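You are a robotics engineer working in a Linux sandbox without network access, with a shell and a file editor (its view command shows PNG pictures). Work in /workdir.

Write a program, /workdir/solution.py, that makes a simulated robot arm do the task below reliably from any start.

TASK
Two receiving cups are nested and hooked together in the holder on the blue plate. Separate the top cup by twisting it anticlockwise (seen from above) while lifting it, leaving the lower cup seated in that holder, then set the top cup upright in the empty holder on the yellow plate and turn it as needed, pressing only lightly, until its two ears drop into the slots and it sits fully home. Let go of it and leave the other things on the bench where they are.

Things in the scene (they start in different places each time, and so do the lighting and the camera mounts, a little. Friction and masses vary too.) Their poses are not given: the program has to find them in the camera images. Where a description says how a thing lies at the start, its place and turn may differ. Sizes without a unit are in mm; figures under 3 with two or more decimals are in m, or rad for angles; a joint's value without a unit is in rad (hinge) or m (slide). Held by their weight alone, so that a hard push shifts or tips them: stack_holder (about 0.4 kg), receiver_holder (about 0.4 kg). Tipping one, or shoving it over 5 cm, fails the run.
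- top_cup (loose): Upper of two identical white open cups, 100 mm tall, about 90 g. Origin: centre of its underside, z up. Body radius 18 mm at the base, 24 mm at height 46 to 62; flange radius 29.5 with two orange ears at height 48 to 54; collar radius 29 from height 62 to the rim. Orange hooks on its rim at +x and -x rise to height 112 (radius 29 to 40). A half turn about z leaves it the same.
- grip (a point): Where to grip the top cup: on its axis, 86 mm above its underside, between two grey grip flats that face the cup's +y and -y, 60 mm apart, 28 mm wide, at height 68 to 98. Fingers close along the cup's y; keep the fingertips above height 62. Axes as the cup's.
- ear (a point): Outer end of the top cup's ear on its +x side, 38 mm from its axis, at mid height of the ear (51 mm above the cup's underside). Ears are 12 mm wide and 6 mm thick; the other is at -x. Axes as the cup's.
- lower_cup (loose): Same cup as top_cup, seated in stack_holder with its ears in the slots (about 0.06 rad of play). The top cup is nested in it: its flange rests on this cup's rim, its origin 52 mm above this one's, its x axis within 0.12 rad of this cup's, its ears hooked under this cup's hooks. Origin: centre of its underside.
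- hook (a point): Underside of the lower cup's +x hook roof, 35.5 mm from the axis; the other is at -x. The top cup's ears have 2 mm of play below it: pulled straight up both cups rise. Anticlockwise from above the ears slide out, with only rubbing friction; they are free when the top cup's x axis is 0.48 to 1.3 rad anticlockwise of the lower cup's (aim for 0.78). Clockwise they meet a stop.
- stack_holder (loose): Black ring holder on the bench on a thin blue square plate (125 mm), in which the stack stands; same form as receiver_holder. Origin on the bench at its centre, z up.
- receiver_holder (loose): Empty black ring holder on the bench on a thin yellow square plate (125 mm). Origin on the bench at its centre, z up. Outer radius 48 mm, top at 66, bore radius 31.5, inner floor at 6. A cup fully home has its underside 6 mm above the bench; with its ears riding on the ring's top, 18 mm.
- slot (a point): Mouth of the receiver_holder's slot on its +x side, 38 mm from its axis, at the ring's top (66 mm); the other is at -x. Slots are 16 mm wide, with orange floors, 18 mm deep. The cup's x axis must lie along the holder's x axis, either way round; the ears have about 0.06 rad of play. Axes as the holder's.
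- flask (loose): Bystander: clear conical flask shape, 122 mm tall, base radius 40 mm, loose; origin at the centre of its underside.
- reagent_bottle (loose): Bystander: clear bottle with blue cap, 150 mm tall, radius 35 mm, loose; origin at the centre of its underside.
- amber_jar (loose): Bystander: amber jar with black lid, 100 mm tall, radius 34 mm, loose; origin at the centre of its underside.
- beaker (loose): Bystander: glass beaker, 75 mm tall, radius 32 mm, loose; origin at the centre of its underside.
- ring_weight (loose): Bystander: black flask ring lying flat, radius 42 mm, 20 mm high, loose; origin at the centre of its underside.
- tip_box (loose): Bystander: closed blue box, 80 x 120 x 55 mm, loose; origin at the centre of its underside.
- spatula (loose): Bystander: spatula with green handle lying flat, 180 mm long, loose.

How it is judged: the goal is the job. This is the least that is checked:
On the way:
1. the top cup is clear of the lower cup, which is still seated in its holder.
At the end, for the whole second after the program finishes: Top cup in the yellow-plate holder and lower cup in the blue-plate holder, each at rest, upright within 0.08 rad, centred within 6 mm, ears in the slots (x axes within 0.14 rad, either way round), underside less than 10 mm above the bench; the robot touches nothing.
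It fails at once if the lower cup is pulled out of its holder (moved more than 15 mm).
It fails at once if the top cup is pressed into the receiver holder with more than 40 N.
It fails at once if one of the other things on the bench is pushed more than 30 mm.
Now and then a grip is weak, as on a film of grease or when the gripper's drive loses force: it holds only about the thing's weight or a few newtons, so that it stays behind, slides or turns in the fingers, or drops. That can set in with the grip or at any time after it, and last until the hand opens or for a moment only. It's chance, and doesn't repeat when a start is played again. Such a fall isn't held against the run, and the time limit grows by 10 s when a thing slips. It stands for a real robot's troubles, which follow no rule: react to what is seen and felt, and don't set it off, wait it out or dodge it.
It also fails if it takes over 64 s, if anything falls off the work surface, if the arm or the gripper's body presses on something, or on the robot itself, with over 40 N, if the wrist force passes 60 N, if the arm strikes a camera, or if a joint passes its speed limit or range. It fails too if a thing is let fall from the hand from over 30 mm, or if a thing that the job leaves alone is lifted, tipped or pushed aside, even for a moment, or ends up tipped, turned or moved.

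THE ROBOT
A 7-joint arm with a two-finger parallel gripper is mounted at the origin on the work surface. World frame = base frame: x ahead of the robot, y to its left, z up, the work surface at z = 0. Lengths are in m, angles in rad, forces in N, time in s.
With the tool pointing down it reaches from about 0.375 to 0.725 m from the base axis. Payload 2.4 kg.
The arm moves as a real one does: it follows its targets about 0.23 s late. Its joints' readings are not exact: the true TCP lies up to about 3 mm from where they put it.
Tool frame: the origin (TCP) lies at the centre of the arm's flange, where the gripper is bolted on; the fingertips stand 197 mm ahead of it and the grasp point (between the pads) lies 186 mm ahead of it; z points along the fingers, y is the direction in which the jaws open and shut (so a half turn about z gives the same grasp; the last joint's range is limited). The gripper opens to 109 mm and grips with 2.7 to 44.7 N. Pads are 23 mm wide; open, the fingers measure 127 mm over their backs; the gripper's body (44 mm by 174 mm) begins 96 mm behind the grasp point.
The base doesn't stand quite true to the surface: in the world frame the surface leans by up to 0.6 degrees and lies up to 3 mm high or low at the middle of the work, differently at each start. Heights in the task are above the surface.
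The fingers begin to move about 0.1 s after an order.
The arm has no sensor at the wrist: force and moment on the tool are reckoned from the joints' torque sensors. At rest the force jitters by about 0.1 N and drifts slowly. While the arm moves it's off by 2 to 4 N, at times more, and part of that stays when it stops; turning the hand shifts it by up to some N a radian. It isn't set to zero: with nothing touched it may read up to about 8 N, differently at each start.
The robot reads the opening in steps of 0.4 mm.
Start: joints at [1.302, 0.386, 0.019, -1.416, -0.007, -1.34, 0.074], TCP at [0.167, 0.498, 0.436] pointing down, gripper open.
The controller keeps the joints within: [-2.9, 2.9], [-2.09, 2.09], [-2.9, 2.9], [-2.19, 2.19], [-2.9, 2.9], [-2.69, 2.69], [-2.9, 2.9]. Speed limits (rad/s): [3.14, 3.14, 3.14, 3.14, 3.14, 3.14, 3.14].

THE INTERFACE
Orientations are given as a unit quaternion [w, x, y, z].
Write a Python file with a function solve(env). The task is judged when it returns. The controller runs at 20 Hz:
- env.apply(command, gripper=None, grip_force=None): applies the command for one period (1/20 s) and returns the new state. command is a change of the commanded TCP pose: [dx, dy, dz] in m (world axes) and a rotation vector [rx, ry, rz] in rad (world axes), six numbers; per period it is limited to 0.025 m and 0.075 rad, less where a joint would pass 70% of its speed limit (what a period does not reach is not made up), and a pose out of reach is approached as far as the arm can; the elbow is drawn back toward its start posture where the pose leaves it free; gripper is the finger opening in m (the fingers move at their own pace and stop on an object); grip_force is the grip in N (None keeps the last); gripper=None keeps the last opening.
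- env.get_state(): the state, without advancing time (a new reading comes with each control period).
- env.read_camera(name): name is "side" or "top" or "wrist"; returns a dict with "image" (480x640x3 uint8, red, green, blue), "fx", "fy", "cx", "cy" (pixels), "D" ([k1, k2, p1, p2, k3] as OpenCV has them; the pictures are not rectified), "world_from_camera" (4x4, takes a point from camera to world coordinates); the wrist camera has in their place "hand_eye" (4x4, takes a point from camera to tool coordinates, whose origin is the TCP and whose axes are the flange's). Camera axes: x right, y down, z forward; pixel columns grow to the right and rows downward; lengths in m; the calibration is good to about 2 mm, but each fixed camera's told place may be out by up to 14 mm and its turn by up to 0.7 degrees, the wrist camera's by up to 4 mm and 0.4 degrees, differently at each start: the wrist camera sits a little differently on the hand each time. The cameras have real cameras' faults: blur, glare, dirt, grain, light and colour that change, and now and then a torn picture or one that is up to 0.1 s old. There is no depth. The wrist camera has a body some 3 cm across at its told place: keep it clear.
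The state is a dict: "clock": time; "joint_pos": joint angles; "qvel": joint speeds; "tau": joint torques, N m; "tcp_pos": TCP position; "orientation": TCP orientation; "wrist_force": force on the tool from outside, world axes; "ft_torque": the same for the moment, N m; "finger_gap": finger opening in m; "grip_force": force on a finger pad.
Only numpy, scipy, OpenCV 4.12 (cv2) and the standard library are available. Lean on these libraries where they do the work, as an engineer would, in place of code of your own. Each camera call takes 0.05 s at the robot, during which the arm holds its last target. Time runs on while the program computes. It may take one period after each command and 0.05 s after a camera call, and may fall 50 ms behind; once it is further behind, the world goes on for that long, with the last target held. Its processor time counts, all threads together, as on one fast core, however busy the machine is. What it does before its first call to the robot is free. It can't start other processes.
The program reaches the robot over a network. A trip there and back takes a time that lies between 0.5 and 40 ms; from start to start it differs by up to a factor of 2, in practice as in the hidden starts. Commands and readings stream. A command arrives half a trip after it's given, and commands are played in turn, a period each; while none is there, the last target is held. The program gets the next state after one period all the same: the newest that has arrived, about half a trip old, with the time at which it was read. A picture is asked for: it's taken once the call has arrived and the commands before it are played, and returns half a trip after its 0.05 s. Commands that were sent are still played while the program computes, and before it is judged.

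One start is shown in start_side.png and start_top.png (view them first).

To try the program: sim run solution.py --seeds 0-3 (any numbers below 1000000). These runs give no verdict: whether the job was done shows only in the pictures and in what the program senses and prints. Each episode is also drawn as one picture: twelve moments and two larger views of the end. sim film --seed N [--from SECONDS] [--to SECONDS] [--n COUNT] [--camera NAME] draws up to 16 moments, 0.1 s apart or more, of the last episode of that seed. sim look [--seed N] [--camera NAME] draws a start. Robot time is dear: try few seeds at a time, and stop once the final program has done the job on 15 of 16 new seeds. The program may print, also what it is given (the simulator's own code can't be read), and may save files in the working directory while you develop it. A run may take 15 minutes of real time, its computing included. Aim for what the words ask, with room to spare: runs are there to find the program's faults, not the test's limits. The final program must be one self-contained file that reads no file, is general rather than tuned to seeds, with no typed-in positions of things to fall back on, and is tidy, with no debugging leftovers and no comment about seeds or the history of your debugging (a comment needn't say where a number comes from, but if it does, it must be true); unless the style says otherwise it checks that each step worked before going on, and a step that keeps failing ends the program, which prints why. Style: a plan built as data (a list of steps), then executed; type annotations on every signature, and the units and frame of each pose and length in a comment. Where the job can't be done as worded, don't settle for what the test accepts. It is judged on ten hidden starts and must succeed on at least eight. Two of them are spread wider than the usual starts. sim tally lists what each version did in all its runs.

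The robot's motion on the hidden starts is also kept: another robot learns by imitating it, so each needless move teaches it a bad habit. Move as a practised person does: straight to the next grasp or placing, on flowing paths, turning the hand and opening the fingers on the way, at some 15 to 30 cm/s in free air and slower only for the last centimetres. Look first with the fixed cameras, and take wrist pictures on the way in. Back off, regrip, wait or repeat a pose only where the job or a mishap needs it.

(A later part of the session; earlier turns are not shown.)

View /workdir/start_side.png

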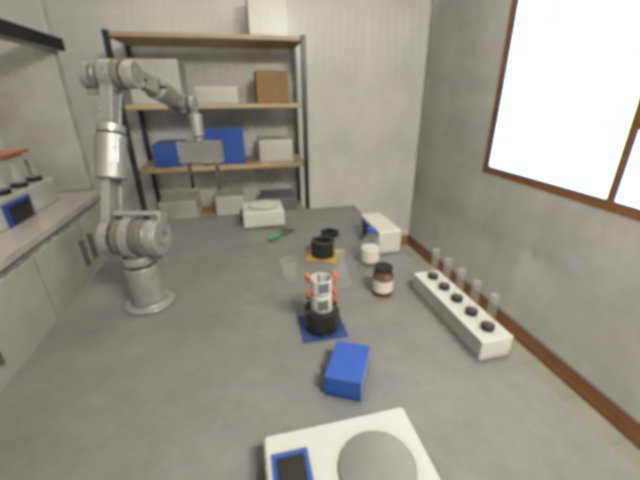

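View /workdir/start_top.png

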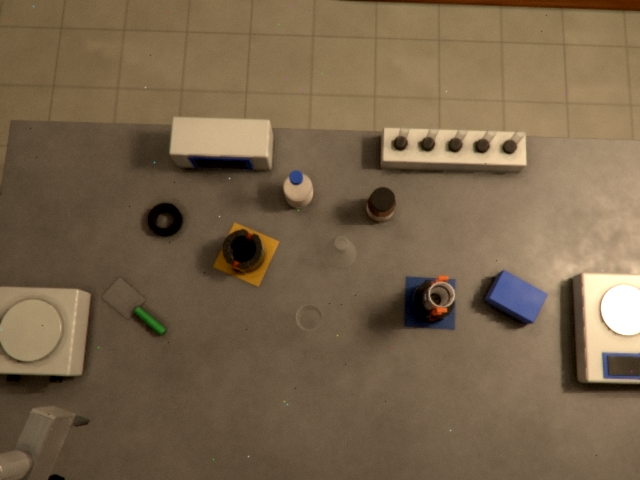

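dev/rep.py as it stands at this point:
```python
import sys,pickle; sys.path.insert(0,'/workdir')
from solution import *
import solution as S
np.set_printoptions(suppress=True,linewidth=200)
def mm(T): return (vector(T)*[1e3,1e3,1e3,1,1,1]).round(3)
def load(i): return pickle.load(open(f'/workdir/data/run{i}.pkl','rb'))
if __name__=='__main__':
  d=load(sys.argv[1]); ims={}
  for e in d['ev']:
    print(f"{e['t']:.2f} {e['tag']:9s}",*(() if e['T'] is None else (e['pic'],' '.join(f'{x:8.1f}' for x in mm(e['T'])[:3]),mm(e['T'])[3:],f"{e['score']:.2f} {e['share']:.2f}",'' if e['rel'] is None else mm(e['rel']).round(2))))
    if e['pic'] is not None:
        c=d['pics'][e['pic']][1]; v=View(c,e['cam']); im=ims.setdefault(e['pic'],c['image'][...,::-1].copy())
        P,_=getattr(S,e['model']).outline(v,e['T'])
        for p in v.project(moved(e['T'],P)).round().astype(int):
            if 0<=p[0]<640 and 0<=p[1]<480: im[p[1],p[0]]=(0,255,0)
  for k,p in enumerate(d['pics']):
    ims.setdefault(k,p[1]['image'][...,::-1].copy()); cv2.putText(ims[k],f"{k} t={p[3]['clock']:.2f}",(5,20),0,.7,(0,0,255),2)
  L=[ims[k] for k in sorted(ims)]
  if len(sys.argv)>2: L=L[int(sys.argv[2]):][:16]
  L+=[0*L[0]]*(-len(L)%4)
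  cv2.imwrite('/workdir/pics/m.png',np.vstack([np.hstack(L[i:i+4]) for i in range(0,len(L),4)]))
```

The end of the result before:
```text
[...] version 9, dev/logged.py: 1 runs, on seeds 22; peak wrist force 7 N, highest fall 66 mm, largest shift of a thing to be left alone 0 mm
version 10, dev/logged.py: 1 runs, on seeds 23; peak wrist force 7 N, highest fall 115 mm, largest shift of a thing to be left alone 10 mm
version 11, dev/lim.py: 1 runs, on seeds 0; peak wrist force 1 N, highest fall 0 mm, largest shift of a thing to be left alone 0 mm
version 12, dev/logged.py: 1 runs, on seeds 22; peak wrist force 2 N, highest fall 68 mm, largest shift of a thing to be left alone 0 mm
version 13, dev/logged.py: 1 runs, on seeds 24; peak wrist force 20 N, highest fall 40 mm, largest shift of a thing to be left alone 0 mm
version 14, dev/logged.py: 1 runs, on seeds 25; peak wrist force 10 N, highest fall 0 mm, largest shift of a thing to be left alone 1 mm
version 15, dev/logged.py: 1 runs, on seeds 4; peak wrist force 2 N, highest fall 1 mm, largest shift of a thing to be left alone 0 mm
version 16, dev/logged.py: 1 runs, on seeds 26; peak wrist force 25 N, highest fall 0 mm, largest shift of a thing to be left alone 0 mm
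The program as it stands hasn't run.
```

```bash
cd /workdir && sed -n 280,600p solution.py
```

```text
    prior = np.diag(np.array(freedom) ** -2.0)
    for reach in reaches:
        points, outward = model.outline(view, frame)
        pixels = view.project(moved(frame, points))
        slope = (view.project(moved(frame, points[:, None] + 1e-5 * np.eye(3))) - pixels[:, None]) / 1e-5
        normals = np.einsum("nij,ni->nj", slope, outward)
        normals /= np.linalg.norm(normals, axis=1, keepdims=True) + 1e-9
        offsets = edge_offsets(view, model, pixels, normals, reach)
        seen = np.isfinite(offsets)
        if seen.sum() < 12:
            return guess, 0.0
        push = np.einsum("nij,nj->ni", slope, normals)[seen]
        jacobian, step = np.c_[push, np.cross(points[seen], push)], np.zeros(6)
        for scale in np.maximum(reach / np.array([1.5, 2.5, 4, 6]), 0.7):
            weighted = jacobian.T / (1 + ((offsets[seen] - jacobian @ step) / scale) ** 2)
            step = np.linalg.solve(weighted @ jacobian + prior, weighted @ offsets[seen] - prior @ strayed)
        share = float((abs(offsets[seen] - jacobian @ step) < 1.2).sum() / len(points))
        frame, strayed = frame @ pose(*step[:3], *step[:2:-1]), strayed + step
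    return frame, share


def find_holder(view: View, plate: Model, mark_height: float) -> Array:
    """Pose of the holder on that plate, from a picture of the whole bench.

    The orange marks at `mark_height` (m above the bench) tell its x axis from its y axis.
    """
    cell = 0.005  # m, world xy
    x, y = np.meshgrid(np.arange(0.15, 0.87, cell), np.arange(-0.62, 0.62, cell))
    rgb = view.sample(view.project(np.dstack([x, y, 0 * x])))
    tint = np.clip(rgb @ plate.colour / (rgb.mean(2) + 0.15), 0, 0.3).astype(np.float32)
    u, v = np.meshgrid(*2 * [np.arange(-20, 21) * cell])
    ring, core = np.hypot(u, v) > 0.052, np.hypot(u, v) < 0.03
    matches = []
    for yaw in np.arange(0, np.pi / 2, np.pi / 24):
        side = np.maximum(abs(u * np.cos(yaw) + v * np.sin(yaw)), abs(v * np.cos(yaw) - u * np.sin(yaw)))
        square = np.clip((0.0625 - side) / cell + 0.5, 0, 1)
        on, off = square * ring, (1 - square) * (side < 0.078)
        kernel = on / on.sum() - off / off.sum() - 0.5 * core / core.sum()
        _, score, _, (column, row) = cv2.minMaxLoc(cv2.filter2D(tint, -1, kernel.astype(np.float32)))
        matches.append((score, x[row, column], y[row, column], 0.0, yaw))
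    score, *place = max(matches)
    holder, share = fit(view, plate, pose(*place), FROM_AFAR)
    if score < 0.06 or share < 0.3:
        raise StepFailed("a holder's plate is not to be seen")
    marks = np.array(list(itertools.product((-0.039, -0.035, 0.035, 0.039), (-0.004, 0, 0.004), [mark_height])))
    ways = np.array([holder, holder @ pose(yaw=np.pi / 2)])
    rgb = view.sample(view.project(moved(ways, marks)))
    return ways[((rgb[..., 0] - rgb[..., 1]) / (rgb.mean(2) + 0.15)).mean(1).argmax()]


def track_holder(view: View, model: Holder, guess: Array) -> Array | None:
    """The holder's pose in a wrist picture, if it is seen near the guess."""
    holder, share = fit(view, model, search(view, model, [level(guess)], grid(0.04, 0.004), 0.004), ON_BENCH)
    return holder if share > SEEN else None


def fit_cup(view: View, guess: Array, freedom: Sequence[float]) -> tuple[Array, float]:
    """The best of three fits from different distances, which the hooks fix only weakly."""
    ray = (guess @ (0, 0, HOOK_TOP, 1))[:3] - view.eye
    starts = [pose(*ray * along / np.linalg.norm(ray)) @ guess for along in (0.0, -0.004, 0.004)]
    return max((fit(view, CUP, start, freedom, (4, 3, 3)) for start in starts), key=lambda found: found[1])


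def find_cup_on(view: View, base: Array, offsets: Array) -> Array | None:
    """The pose of a cup that stands at one of the offsets (m, world) from `base`, at any turn."""
    guesses = [base @ pose(yaw=yaw) for yaw in np.arange(0, np.pi, 0.13)]
    cup, share = fit_cup(view, search(view, CUP, guesses, offsets, 0.0025), LOOSE)
    return cup if share > SEEN and cup[2, 3] > base[2, 3] + offsets[:, 2].min() - 0.012 else None


def no_lower(seen: Array, earlier: Array) -> Array:
    """A pose seen on the way down, lifted to the earlier one: a late picture shows things too low."""
    return pose(z=max(0.0, earlier[2, 3] - 0.001 - seen[2, 3])) @ seen


def is_home(cup: Array) -> bool:
    """Whether a cup with that pose in a holder's frame is upright with its ears in the slots."""
    return cup[2, 3] < (HOME + RIDING) / 2 and lean(cup) < 0.065 and abs(wrapped(vector(cup)[3])) < 0.12


# ---------------------------------------------------------------- motion

@dataclass
class Stroke:
    """One smooth change of the hand's pose vector. Strokes add up, so that they blend."""

    change: Array  # m and rad, world
    start: float  # s
    duration: float  # s

    def progress(self, time: float) -> float:
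        """Share done at `time` (s): speed rises and falls as a cosine, and is steady between."""
        ramp = min(0.5, self.duration / 2)
        since = min(max(time - self.start, 0.0), self.duration)
        near = min(since, self.duration - since)
        way = near - ramp / 2 if near > ramp else (near - np.sin(np.pi * near / ramp) * ramp / np.pi) / 2
        share = way / (self.duration - ramp)
        return share if since <= self.duration / 2 else 1 - share


class Arm:
    """Streams the sum of the strokes to the robot, and takes wrist pictures on the way."""

    def __init__(self, env: Any) -> None:
        self.env = env
        self.states: list[dict[str, Any]] = [env.get_state()]
        self.origin = vector(self.hand())  # pose vector before the first stroke
        self.sent = self.hand() @ inv(HAND_IN_TOOL)  # commanded tool pose
        self.strokes: list[Stroke] = []
        self.trim = np.zeros(3)  # m, world: how far the hand stands from where it is sent
        self.sent_log: list[Array] = []  # time (s) and commanded grasp point (m, world)
        self.misses: tuple[list[float], ...] = ([], [], [])  # m, samples of the trim along x, y, z
        self.gap: float = self.state["finger_gap"]  # m, ordered finger opening
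        self.holding = False  # whether closed fingers mean that the cup is lost
        self.max_push = np.inf  # N, world z: a reading above it stops the hand
        self.mount = np.eye(4)  # correction to the wrist camera's told pose, tool frame

    @property
    def state(self) -> dict[str, Any]:
        return self.states[-1]

    @property
    def now(self) -> float:
        return self.state["clock"]

    @property
    def goal(self) -> Array:
        """Pose vector of the hand once all strokes are done."""
        return self.planned(np.inf)

    def planned(self, time: float) -> Array:
        """Pose vector of the hand's target at `time` (s)."""
        return self.origin + sum(stroke.change * stroke.progress(time) for stroke in self.strokes)

    def hand(self, index: int = -1) -> Array:
        """Measured pose of the hand in one of the states."""
        tool = np.eye(4)
        tool[:3, :3] = Rotation.from_quat(self.states[index]["orientation"], scalar_first=True).as_matrix()
        tool[:3, 3] = self.states[index]["tcp_pos"]
        return tool @ HAND_IN_TOOL

    def shift(self, change: Sequence[float], duration: float, delay: float = 0.0) -> float:
        """Add a stroke (pose vector change) after `delay` (s); returns the time at which it ends."""
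        self.strokes.append(Stroke(np.array(change, float), self.now + delay, duration))
        return self.now + delay + duration

    def glide(self, target: Array, axes: Sequence[int], least: float, delay: float = 0.0) -> float:
        """Head for the hand pose `target` along `axes`, taking at least `least` (s)."""
        end, change = vector(target), np.zeros(6)
        outward = np.arctan2(end[1], end[0])  # rad; the last joint's range is centred on it
        end[3] = outward + wrapped(end[3] - outward, 2 * np.pi)
        change[axes] = (end - self.goal)[axes]
        cruise = max(np.linalg.norm(change[:3]) / SPEED, np.linalg.norm(change[3:]) / TURN_SPEED)
        return self.shift(change, max(least, cruise + min(cruise, 0.5)), delay)

    def travel(self, target: Array, delay: float = 0.0) -> float:
        """Glide level to over `target`, bowing outward where the straight way is too near the base."""
        line = np.linspace(self.goal[:2], target[:2, 3], 21)
        end = self.glide(target, LEVEL, 0.5, delay)
        radii = np.linalg.norm(line, axis=1)
        bow = line[radii.argmin()] * max(0.0, min(MIN_RADIUS, radii[0], radii[-1]) / radii.min() - 1)
        half = (end - self.now - delay) / 2
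        self.shift([*bow, 0, 0, 0, 0], half, delay)
        self.shift([*-bow, 0, 0, 0, 0], half, delay + half)
        return end

    def halt(self, back: float = 0.0) -> None:
        """Drop all strokes and hold the target of `back` (s) ago."""
        self.origin, self.strokes = self.planned(self.now + PERIOD - back), []
        self.max_push = np.inf

    def guard(self, force: float) -> None:
        """From now on, stop if something pushes the hand up with more than `force` (N)."""
        self.max_push = np.median([state["wrist_force"][2] for state in self.states[-5:]]) + force

    def way_round(self, frame: Array, then: float = 0.0) -> Array:
        """The pose or its half turn about z: the nearer for the hand, if the last joint allows.

        `then` (rad) is a turn that the hand is to make from there.
        """
        yaw = self.goal[3] + wrapped(vector(frame)[3] - self.goal[3])
        wrist = wrapped(yaw - np.arctan2(frame[1, 3], frame[0, 3]), 2 * np.pi)
        if max(abs(wrist), abs(wrist + then)) > 2.3:
            yaw += np.pi
        return frame if frame[:2, 0] @ (np.cos(yaw), np.sin(yaw)) > 0 else frame @ pose(yaw=np.pi)

    def tick(self, lead: float = 0.0) -> None:
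        """Send one period's command, `lead` (s) ahead of the plan."""
        target = self.planned(self.now + PERIOD + lead) - np.r_[self.trim, 0, 0, 0]
        tool = pose(*target) @ inv(HAND_IN_TOOL)
        step = tool[:3, 3] - self.sent[:3, 3]
        turn = Rotation.from_matrix(tool[:3, :3] @ self.sent[:3, :3].T).as_rotvec()
        share = 1 / max(1.0, np.linalg.norm(step) / 0.024, np.linalg.norm(turn) / 0.074)
        self.sent[:3, 3] += share * step
        self.sent[:3, :3] = Rotation.from_rotvec(share * turn).as_matrix() @ self.sent[:3, :3]
        self.states.append(self.env.apply(share * np.r_[step, turn], self.gap, GRIP_FORCE))
        self.learn_trim()
        if self.holding and self.state["finger_gap"] < EMPTY_GAP:
            raise Lost("the cup slipped out of the fingers")
        if self.state["wrist_force"][2] > self.max_push:
            self.halt(LAG + PERIOD)
            raise Blocked("the hand met something on its way down")

    def learn_trim(self) -> None:
        """Compare reading and command along the axes on which the moving hand has come to rest."""
        self.sent_log.append(np.r_[self.now, (self.sent @ HAND_IN_TOOL)[:3, 3]])
        log = np.array(self.sent_log[-10:])
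        spread = np.ptp(log[:, 1:], axis=0)
        if len(log) == 10 and spread.max() > 0.02:
            for axis in np.flatnonzero(spread < 0.004):
                sent = np.interp(self.now - LAG, log[:, 0], log[:, axis + 1])
                self.misses[axis].append(self.hand()[axis, 3] - sent)
                self.trim[axis] += 0.3 * (np.median(self.misses[axis][-30:]) - self.trim[axis])

    def run_until(self, time: float) -> None:
        """Keep streaming until the clock is at `time` (s)."""
        while self.now < time - PERIOD / 2:
            self.tick()

    def look(self) -> tuple[View, Array]:
        """A wrist picture and the hand's pose when it was taken."""
        self.tick(lead=PERIOD * 0.6)
        shot = self.env.read_camera("wrist")
        self.states.append(self.env.get_state())
        before, after = self.hand(-2), self.hand(-1)
        share = PICTURE_AGE / max(self.now - self.states[-2]["clock"], PERIOD)
        hand = after @ pose(*share * vector(inv(after) @ before))
        self.tick()
        tool = hand @ inv(HAND_IN_TOOL)
        view = View(shot, tool @ self.mount @ shot["hand_eye"])
        view.last_row = min(view.last_row, view.project(moved(tool, BODY_EDGE))[0, 1] - 4)
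        return view, hand


# ---------------------------------------------------------------- the job

class Place(Enum):
    """Where the top cup was last seen standing."""

    STACK = "in the lower cup"
    BENCH = "on the bench"
    RECEIVER = "in the receiver, but not home"
    HOME = "home in the receiver"
    UNKNOWN = "to be looked for"


class Job:
    """The steps of the job, and what is known of the scene."""

    def __init__(self, env: Any) -> None:
        self.env, self.arm = env, Arm(env)
        self.stack = self.receiver = self.cup = np.eye(4)  # poses; set by the survey
        self.receiver_seen = False  # by the wrist camera
        self.held = CUP_IN_HAND  # the cup's pose in the hand frame
        self.place = Place.STACK

    # ---- seeing

    def see_stack(self, view: View) -> bool:
        """Update the stack holder's pose from a wrist picture; False if it is not seen."""
        stack = track_holder(view, BLUE_HOLDER, self.stack)
        if stack is None:
            return False
        if not self.receiver_seen:  # the top camera errs much alike at both holders
            self.receiver = pose(*(stack - self.stack)[:3, 3]) @ self.receiver
        if self.place is Place.STACK:
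            self.cup = stack @ inv(self.stack) @ self.cup
        self.stack = stack
        return True

    def see_receiver(self, view: View) -> bool:
        """Update the receiver's pose from a wrist picture; False if it is not seen."""
        receiver = track_holder(view, YELLOW_HOLDER, self.receiver)
        if receiver is not None:
            self.receiver, self.receiver_seen = receiver, True
        return receiver is not None

    def see_standing_cup(self, view: View) -> bool:
        """Update the standing cup's pose from a wrist picture; False if it is not seen."""
        radius = 0.006 if self.place is Place.STACK and self.see_stack(view) else 0.024
        guesses = [self.cup @ pose(yaw=yaw) for yaw in np.linspace(-0.16, 0.16, 5)]
        cup, share = fit_cup(view, search(view, CUP, guesses, grid(radius, 0.002), 0.0025), STANDING)
        if share > SEEN:
            self.cup = cup
        return share > SEEN

    def see_held_cup(self, view: View, hand: Array) -> bool:
        """Update the cup's pose in the hand from a wrist picture; False if it is not seen there."""
        cup, share = fit_cup(view, hand @ self.held, HELD)
        if share < 0.58:
            guesses = [hand @ self.held @ inv(CUP_IN_HAND) @ pose(pitch=pitch) @ CUP_IN_HAND
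                       for pitch in (0.0, -0.1, 0.1, -0.2, 0.2)]
            start = search(view, CUP, guesses, grid(0.004, 0.002, np.linspace(-0.024, 0.012, 10)), 0.0025)
            cup, share = max((cup, share), fit_cup(view, start, HELD), key=lambda found: found[1])
        if share > SEEN:
            self.held = inv(hand) @ cup
        return share > SEEN

    def see_both(self) -> Array:
        """Update the receiver and the held cup; returns the cup's pose in the receiver's frame."""
        held = False
        for _ in range(4):
            view, hand = self.arm.look()
            held = self.see_held_cup(view, hand)
            self.arm.tick()
            if held and self.see_receiver(view):
                return inv(self.receiver) @ hand @ self.held
        raise StepFailed("the receiver is not under the cup") if held else Lost("the cup is not in the hand")

    def spot_cup(self) -> bool:
        """Look for the cup in whichever holder is below the hand, and note where it stands."""
        view, hand = self.arm.look()
        if apart(hand, self.receiver) < 0.1 and self.see_receiver(view):
            cup = find_cup_on(view, self.receiver, grid(0.009, 0.003, (HOME, RIDING)))
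            if cup is not None:
                self.cup, self.place = cup, Place.HOME if is_home(inv(self.receiver) @ cup) else Place.RECEIVER
                return True
        if apart(hand, self.stack) < 0.1 and self.see_stack(view):
            cup = find_cup_on(view, self.stack, grid(0.009, 0.003, (HOME, NESTED, NESTED + 0.012)))
            if cup is not None and cup[2, 3] > self.stack[2, 3] + NESTED - 0.012:  # not the lower cup
                self.cup, self.place = cup, Place.STACK
```

```bash
cd /workdir && python3 dev/rep.py 29 | cut -c1-170; cp pics/m.png pics/m29.png; python3 dev/rep.py 30 | cut -c1-170; cat dev/tr.py dev/sum.py
```

```text
0.00 step survey
0.00 top       0    621.2   -164.5      0.0 [ 0.173 -0.    -0.   ] 0.00 0.79 
0.00 top       0    619.3    149.5      0.0 [ 0.466 -0.     0.   ] 0.00 0.96 
0.00 pads      1     -1.2     -0.2      0.9 [-0. -0.  0.] 0.00 0.95 
0.31 step reach
3.72 holder    2    627.4   -159.6     -1.3 [ 0.181 -0.002 -0.003] 0.00 0.69 
4.02 step sink
4.18 holder    3    627.7   -159.4     -1.3 [ 0.185  0.008 -0.001] 0.00 0.81 
4.18 standing  3    625.4   -159.6     56.3 [ 0.203  0.009 -0.001] 0.00 0.70 [   0.18    4.82 -180.07    0.03    0.01    0.  ]
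4.85 holder    4    626.4   -159.9     -1.7 [ 0.187 -0.002  0.01 ] 0.00 0.82 
4.85 standing  4    625.7   -158.7     56.9 [ 0.207 -0.     0.008] 0.00 0.65 [  -1.98    2.74 -117.94    0.01    0.      0.01]
5.00 step grip
5.40 step twist
6.47 held      5    626.0   -158.0     59.2 [ 0.815 -0.008  0.002] 0.00 0.78 [  0.7    0.94 -84.08  -0.    -0.01   0.  ]
6.47 holder    5    626.5   -159.5     -1.1 [ 0.191  0.001 -0.006] 0.00 0.85 
6.47 step lift
7.03 held      6    623.9   -159.9     72.9 [0.968 0.008 0.003] 0.00 0.82 [ -1.39   0.46 -85.11   0.01   0.01   0.  ]
7.03 step carry
8.73 step line up
8.89 held      7    624.7    151.3    165.2 [ 0.481 -0.011  0.001] 0.00 0.89 [  0.42   0.23 -84.22   0.01  -0.     0.  ]
8.94 holder    7    623.5    154.1      0.3 [ 0.475 -0.002  0.002] 0.00 0.88 
9.71 step let go
10.56 step find the cup
10.72 holder    9    623.2    153.6     -0.7 [ 0.474 -0.     0.002] 0.00 0.98 
10.72 on        9    618.0    151.7      1.7 [-2.648 -0.023  0.   ] 0.00 0.79 [  -6.02    0.45 -154.83   -3.11   -0.02   -0.  ]
10.72 final     None     -5.5      0.7      2.5 [-3.122 -0.024  0.002] 0.00 0.00 
10.72 step release
11.68 holder    10    623.2    153.6     -0.8 [ 0.474 -0.     0.002] 0.00 0.98 
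11.68 on        10    617.7    151.2      1.5 [-2.648 -0.026  0.004] 0.00 0.78 [  -6.72    0.22 -156.07   -3.11   -0.03   -0.  ]
11.68 final     None     -6.0      0.4      2.3 [-3.122 -0.027  0.006] 0.00 0.00 
0.00 step survey
0.00 top       0    572.5    -99.7     -0.0 [ 0.014 -0.     0.   ] 0.00 0.86 
0.00 top       0    434.0    295.4     -0.0 [ 0.998  0.    -0.   ] 0.00 0.91 
0.00 pads      1      3.6     -3.8      0.4 [-0.  0.  0.] 0.00 0.89 
0.31 step reach
3.42 holder    2    586.7   -118.2      2.3 [-0.002 -0.005 -0.003] 0.00 0.61 
3.72 step sink
3.88 holder    3    587.2   -118.4     -1.3 [ 0.007 -0.003  0.005] 0.00 0.90 
3.88 standing  3    584.4   -120.6     55.6 [-0.025 -0.004  0.006] 0.00 0.68 [   7.11  -16.8  -179.7    -0.04   -0.      0.01]
4.55 holder    4    586.1   -118.3     -1.8 [ 0.008 -0.004  0.01 ] 0.00 0.85 
4.55 standing  4    584.3   -119.2     56.7 [-0.014 -0.005  0.013] 0.00 0.71 [  -1.14    1.6  -118.18    0.01   -0.      0.02]
4.70 step grip
5.10 step twist
6.22 held      5    582.1   -120.1     59.0 [0.648 0.001 0.019] 0.00 0.51 [ -0.75   2.02 -84.88  -0.     0.     0.02]
6.22 held      5    575.7   -125.4     55.1 [0.651 0.063 0.01 ] 0.00 0.43 [ -9.07   1.77 -88.78  -0.     0.06   0.01]
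6.22 holder    5    585.6   -118.4     -0.4 [ 0.014 -0.008  0.004] 0.00 0.87 
6.22 step lift
6.78 held      6    581.8   -118.5     73.6 [ 0.788 -0.015  0.027] 0.00 0.53 [  1.03   2.51 -85.04   0.    -0.02   0.03]
6.78 held      6    582.1   -118.7     73.4 [ 0.789 -0.017  0.024] 0.00 0.53 [  1.14   2.22 -85.19   0.    -0.02   0.03]
6.78 step carry
7.13 step let go
7.98 step find the cup
8.14 holder    7    585.7   -117.8     -1.0 [ 0.007 -0.002  0.001] 0.00 0.81 
8.14 on        7    589.9   -114.7     11.8 [0.004 0.032 0.025] 0.00 0.49 [   5.52   -3.1  -241.27   -0.77    0.04    0.03]
8.31 holder    8    585.6   -117.8     -1.1 [ 0.008 -0.001 -0.001] 0.00 0.81 
8.31 on        8    594.0   -125.2     70.1 [ 0.47  -0.002 -0.006] 0.00 0.42 [   1.56  -13.5  -183.07   -0.31    0.     -0.  ]
8.92 holder    9    585.7   -117.8     -0.7 [ 0.008 -0.002  0.   ] 0.00 0.81 
8.92 on        9    589.8   -119.2     63.1 [ 0.523 -0.053  0.063] 0.00 0.47 [   3.49   -5.75 -190.03   -0.25   -0.05    0.07]
8.92 step reach
8.92 step sink
9.08 holder    10    585.8   -117.7     -1.0 [ 0.009 -0.003  0.001] 0.00 0.81 
9.08 standing  10    589.3   -119.3     58.7 [ 0.523 -0.054  0.064] 0.00 0.45 [   2.76   -5.68 -194.48   -0.25   -0.05    0.07]
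9.84 holder    11    585.8   -118.0     -0.1 [ 0.008 -0.001  0.002] 0.00 0.86 
9.84 standing  11    589.3   -123.5     54.9 [ 0.368 -0.042  0.073] 0.00 0.28 [   0.23    3.35 -161.22   -0.18   -0.04    0.08]
10.01 holder    12    585.8   -118.3     -1.5 [ 0.007 -0.002  0.005] 0.00 0.85 
10.01 standing  12    595.4   -122.2     58.2 [ 0.343 -0.043  0.078] 0.00 0.23 [   6.47    1.73 -121.48   -0.18   -0.04    0.08]
10.18 holder    13    585.7   -118.4     -0.8 [ 0.007 -0.004  0.006] 0.00 0.88 
10.18 standing  13    586.9   -114.9     58.1 [ 0.629 -0.063  0.061] 0.00 0.33 [  3.29  12.11 -97.87   0.11  -0.06   0.07]
10.18 step let go
10.62 step find the cup
10.79 holder    14    585.7   -118.5     -0.5 [ 0.007 -0.007  0.008] 0.00 0.88 
10.79 on        14    587.4   -115.9     58.6 [ 0.775 -0.058 -0.007] 0.00 0.45 [  4.21   9.33 -85.12   0.25  -0.06  -0.  ]
10.79 step reach
10.79 step sink
10.96 holder    15    585.7   -118.5     -0.5 [ 0.007 -0.006  0.009] 0.00 0.89 
10.96 standing  15    587.6   -115.9     58.8 [ 0.77  -0.059 -0.006] 0.00 0.47 [  4.68   9.36 -84.74   0.25  -0.06  -0.  ]
11.72 holder    16    585.5   -118.5     -0.6 [ 0.007 -0.007  0.004] 0.00 0.91 
11.72 standing  16    588.6   -116.4     59.4 [ 0.759 -0.056 -0.008] 0.00 0.49 [  6.02  -0.74 -81.76   0.01  -0.06  -0.01]
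11.87 step grip
12.37 step twist
12.68 held      17    582.4   -120.0     56.7 [0.754 0.005 0.009] 0.00 0.70 [ -2.15   1.22 -89.22  -0.01   0.01   0.01]
12.68 holder    17    585.6   -118.4     -0.6 [ 0.007 -0.007  0.004] 0.00 0.89 
12.68 step lift
13.24 held      18    582.4   -119.8     71.5 [0.754 0.002 0.011] 0.00 0.69 [ -1.77   1.37 -89.31  -0.01   0.     0.01]
13.24 step carry
15.34 step line up
15.51 held      19    452.0    269.9    166.7 [-0.55  -0.024  0.016] 0.00 0.55 [  1.31   0.99 -87.36  -0.    -0.02   0.01]
15.51 held      19    452.0    269.9    166.7 [-0.55  -0.024  0.016] 0.00 0.55 [  1.31   0.99 -87.36  -0.    -0.02   0.01]
15.56 holder    19    449.5    279.2      5.7 [-0.578 -0.003  0.016] 0.00 0.73 
16.32 held      20    449.9    277.9     60.2 [-0.58  -0.02   0.014] 0.00 0.65 [  1.     1.2  -87.45  -0.    -0.02   0.02]
16.38 holder    20    449.6    278.5      6.7 [-0.579 -0.004  0.021] 0.00 0.70 
16.38 step seat
17.34 held      21    448.9    276.7     12.3 [-0.576 -0.032  0.01 ] 0.00 0.60 [  1.73   1.09 -88.34  -0.    -0.03   0.01]
17.39 holder    21    448.4    277.2     -2.1 [-0.584 -0.013  0.014] 0.00 0.71 
17.39 seated    None      0.9      0.1     14.4 [ 0.008 -0.019 -0.004] 0.00 0.00 
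17.39 step line up
17.56 held      22    449.5    276.4     11.5 [-0.577 -0.037  0.01 ] 0.00 0.56 [  2.28   1.1  -87.86  -0.    -0.04   0.01]
17.56 held      22    439.8    283.5      5.8 [-0.583  0.056  0.013] 0.00 0.58 [ -9.74   1.78 -93.62  -0.01   0.06   0.02]
17.61 holder    22    448.4    277.2     -2.6 [-0.585 -0.012  0.014] 0.00 0.59 
18.77 held      23    445.8    278.4     21.3 [-0.585 -0.006  0.013] 0.00 0.59 [ -8.98   1.75 -94.32  -0.01   0.04   0.02]
18.82 holder    23    447.6    276.6     -2.7 [-0.58  -0.013  0.013] 0.00 0.76 
18.82 step seat
19.63 held      24    445.7    276.5     10.9 [-0.585 -0.     0.009] 0.00 0.60 [ -8.85   1.2  -94.6   -0.02   0.04   0.01]
19.68 holder    24    447.4    276.6     -2.6 [-0.581 -0.013  0.013] 0.00 0.66 
19.68 seated    None     -1.2     -0.8     13.5 [-0.004  0.012 -0.004] 0.00 0.00 
19.68 step let go
19.84 held      25    445.0    276.9      9.8 [-0.582  0.     0.005] 0.00 0.65 [ -9.51   1.02 -95.42  -0.02   0.04   0.01]
20.84 step find the cup
21.01 holder    26    447.5    276.7     -1.5 [-0.581 -0.013  0.014] 0.00 0.66 
21.01 on        26    445.2    277.6      8.0 [-0.568 -0.04  -0.015] 0.00 0.40 [ -9.51   2.19 -95.92  -0.    -0.    -0.01]
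21.18 holder    27    447.4    276.7     -2.4 [-0.578 -0.013  0.014] 0.00 0.67 
21.18 on        27    441.4    281.8      3.5 [-0.581 -0.01  -0.005] 0.00 0.43 [ -15.24    3.56 -100.21   -0.02    0.03   -0.  ]
22.74 holder    28    448.3    278.4      4.8 [-0.577 -0.003  0.017] 0.00 0.97 
22.74 on        28    438.2    282.9      5.4 [2.531 0.003 0.03 ] 0.00 0.57 [ -23.98    3.61 -244.87    3.1    -0.03    0.03]
22.74 final     None    -10.9     -1.6      0.7 [3.108 0.001 0.046] 0.00 0.00 
22.74 step release
23.71 holder    29    448.3    278.3      4.7 [-0.578 -0.002  0.015] 0.00 0.93 
23.71 on        29    438.0    282.6      5.3 [2.557 0.003 0.027] 0.00 0.56 [ -24.26    2.77 -246.05    3.12   -0.03    0.02]
23.71 final     None    -10.9     -2.1      0.6 [3.135 0.001 0.042] 0.00 0.00 
from rep import *
d=load(sys.argv[1]); t0,t1=float(sys.argv[2]),float(sys.argv[3]); prev=None
for s,c,g in d['log']:
    T=np.eye(4); T[:3,:3]=Rotation.from_quat(s['orientation'],scalar_first=True).as_matrix(); T[:3,3]=s['tcp_pos']; h=mm(T@HAND_IN_TOOL)
    if prev is not None and t0<=s['clock']<=t1: print(f"{s['clock']:.2f}",' '.join(f'{x:7.1f}' for x in h[:3]),h[3:],f"v={np.linalg.norm(h[:3]-prev[1][:3])/(s['clock']-prev[0]):4.0f}",(c[:3]*1e3).round(1),s['wrist_force'].round(1),round(s['finger_gap']*1e3,1),round(s['grip_force'],1))
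    prev=s['clock'],h
from rep import *
for i in range(int(sys.argv[1]),int(sys.argv[2])+1):
    d=load(i); ev=d['ev']; st=[(e['t'],e['tag'][5:]) for e in ev if e['tag'].startswith('step')]+[(99,'')]
    t=np.array([s['clock'] for s,c,g in d['log']]); F=np.array([s['wrist_force'][2] for s,c,g in d['log']])
    seg=[]
    for (a,n),(b,_) in zip(st,st[1:]):
        k=(t>a)&(t<=b)
        if k.any() and n in('grip','twist','line up','seat','release','let go'): seg.append(f"{n} {min(b,t[-1])-a:.1f}s {F[k].max()-np.median(F[(t>a-.4)&(t<=a)]):.0f}N")
    sh={}
    for e in ev:
        if e['share']: sh.setdefault(e['tag'],[]).append(e['share'])
    print(i,'; '.join(seg),'|',{k:round(min(v),2) for k,v in sh.items()})
    print('    seated',[mm(e['T']).round(2).tolist() for e in ev if e['tag']=='seated'],'heldz',[round(float(e['rel'][2,3])*1e3,1) for e in ev if e['tag']=='held'],'mingrip',min([s['grip_force'] for s,c,g in d['log'] if g==.05 and s['finger_gap']<.0605][1:] or [0]).__round__(1))
```

```bash
cd /workdir && python3 - <<'E'
import sys; sys.path.insert(0,'dev')
from rep import *
ims=[]
for r,k in((29,10),(30,29),(33,-1),(31,-1)):
    d=load(r); ims.append(d['pics'][k][1]['image'][...,::-1])
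cv2.imwrite('pics/w.png',np.vstack([np.hstack(ims[:2]),np.hstack(ims[2:])]))
E
ls pics *.png | head -60
```

View /workdir/pics/w.png

```text
start_side.png
start_top.png

pics:
film_13_0.png
film_14_0.png
film_22_1.png
film_22_2.png
film_22_3.png
film_22_4.png
film_22_5.png
film_22_6.png
film_22_7.png
film_22_8.png
film_30_2.png
film_30_3.png
film_30_4.png
film_30_5.png
film_30_6.png
film_30_7.png
film_30_8.png
film_30_9.png
film_38_10.png
film_38_11.png
film_38_12.png
film_38_13.png
film_38_14.png
film_38_2.png
film_38_4.png
film_38_5.png
film_39_20.png
film_40_21.png
film_41_22.png
film_42_23.png
film_43_0.png
film_44_22.png
film_45_24.png
film_46_25.png
film_47_4.png
film_48_26.png
look_1.png
look_2.png
m.png
m2.png
m29.png
r25.png
r26.png
r27.png
r28.png
w.png
```

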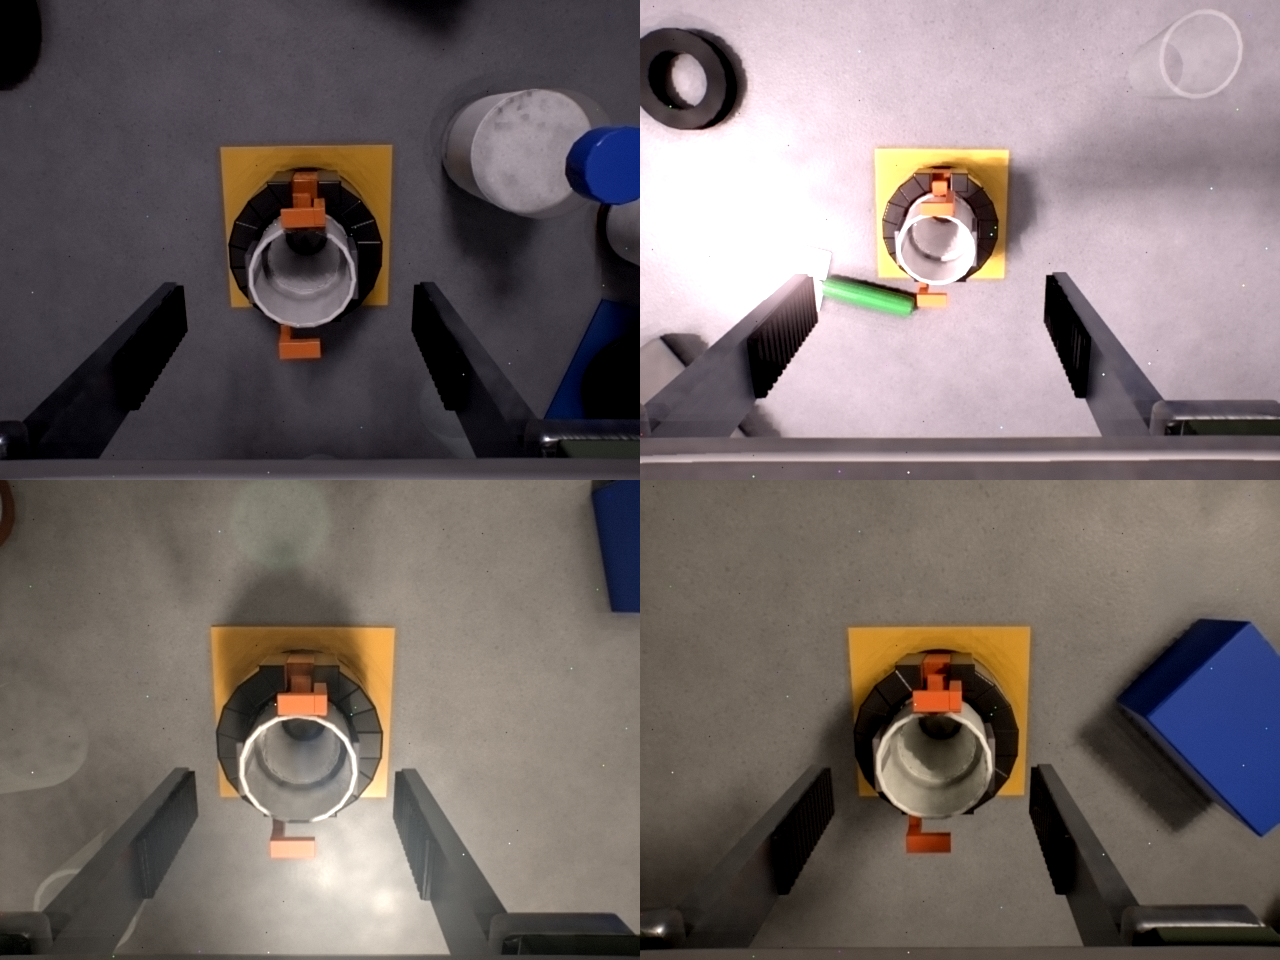

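View /workdir/pics/film_44_22.png

```bash
cd /workdir && for r in 18 19 20 21 22 23 24 25 26 27 31 32 33; do echo -n "$r "; python3 dev/rep.py $r | grep -E "final|seated" | tail -2 | cut -c20-90 | tr '\n' '|'; echo; done
```

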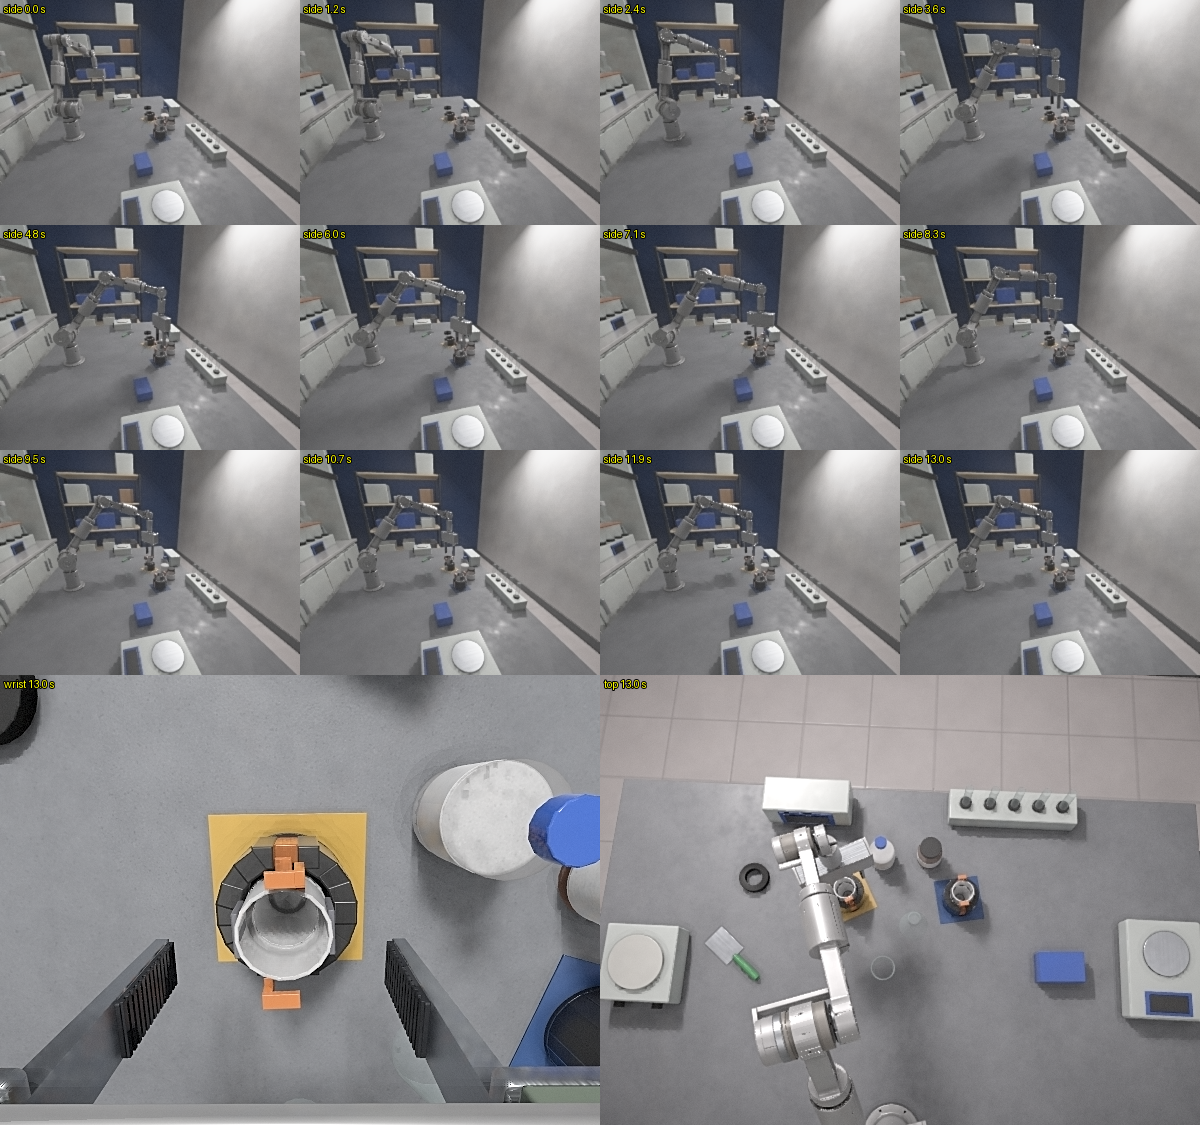

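```text
18 e     -0.1      0.2      7.5 [-0.002 -0.002  0.014] 0.00 0.00 |e      0.9      0.1      5.1 [-0.002 -0.016  0.004] 0.00 0.00 |
19 e      0.1      0.3      6.0 [ 0.002 -0.005  0.01 ] 0.00 0.00 |e      1.5      0.2      4.3 [-0.003 -0.022  0.009] 0.00 0.00 |
20 e     -0.5      0.3      7.0 [-0.003  0.004  0.011] 0.00 0.00 |e      0.3     -1.1      4.9 [ 0.001 -0.008 -0.007] 0.00 0.00 |
21 e      0.3      0.1      7.2 [-0.006 -0.012  0.008] 0.00 0.00 |e      0.0      0.5      4.6 [-0.001 -0.013  0.008] 0.00 0.00 |
22 e     -1.1     -0.4      6.7 [ 0.001 -0.005 -0.004] 0.00 0.00 |e     -0.7      0.8      4.5 [ 3.14  -0.001 -0.014] 0.00 0.00 |
23 e      0.2      0.4      6.4 [-0.005 -0.007  0.009] 0.00 0.00 |e      0.7      0.2      6.1 [-0.008 -0.009  0.008] 0.00 0.00 |
24 e     -0.6      1.4      5.4 [ 0.    -0.001  0.007] 0.00 0.00 |e      0.5      0.9      4.8 [-0.001 -0.015  0.008] 0.00 0.00 |
25 e      0.3      2.1      7.3 [ 0.002 -0.013  0.012] 0.00 0.00 |e      1.2      2.8      3.1 [ 0.    -0.036  0.014] 0.00 0.00 |
26 e     -0.9     -0.1      6.8 [-0.004  0.003  0.002] 0.00 0.00 |e     -0.5     -0.7      4.3 [3.137 0.003 0.006] 0.00 0.00 |
27 e     -1.2     -0.2      5.2 [-0.008  0.001 -0.001] 0.00 0.00 |e      0.2      0.5      4.2 [-0.012 -0.011  0.009] 0.00 0.00 |
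31 e     -0.1     -0.1      5.6 [-0.01   0.001  0.001] 0.00 0.00 |e      0.6      0.1      4.5 [-0.009 -0.013  0.007] 0.00 0.00 |
32 e     -0.6      0.0      8.0 [-0.008 -0.004  0.003] 0.00 0.00 |e     -0.1      0.3      4.3 [ 3.136  0.02  -0.006] 0.00 0.00 |
33 e     -0.3     -0.2     10.2 [0.001 0.009 0.009] 0.00 0.00 |e      2.2      0.8      5.9 [ 3.14   0.028 -0.015] 0.00 0.00 |
```

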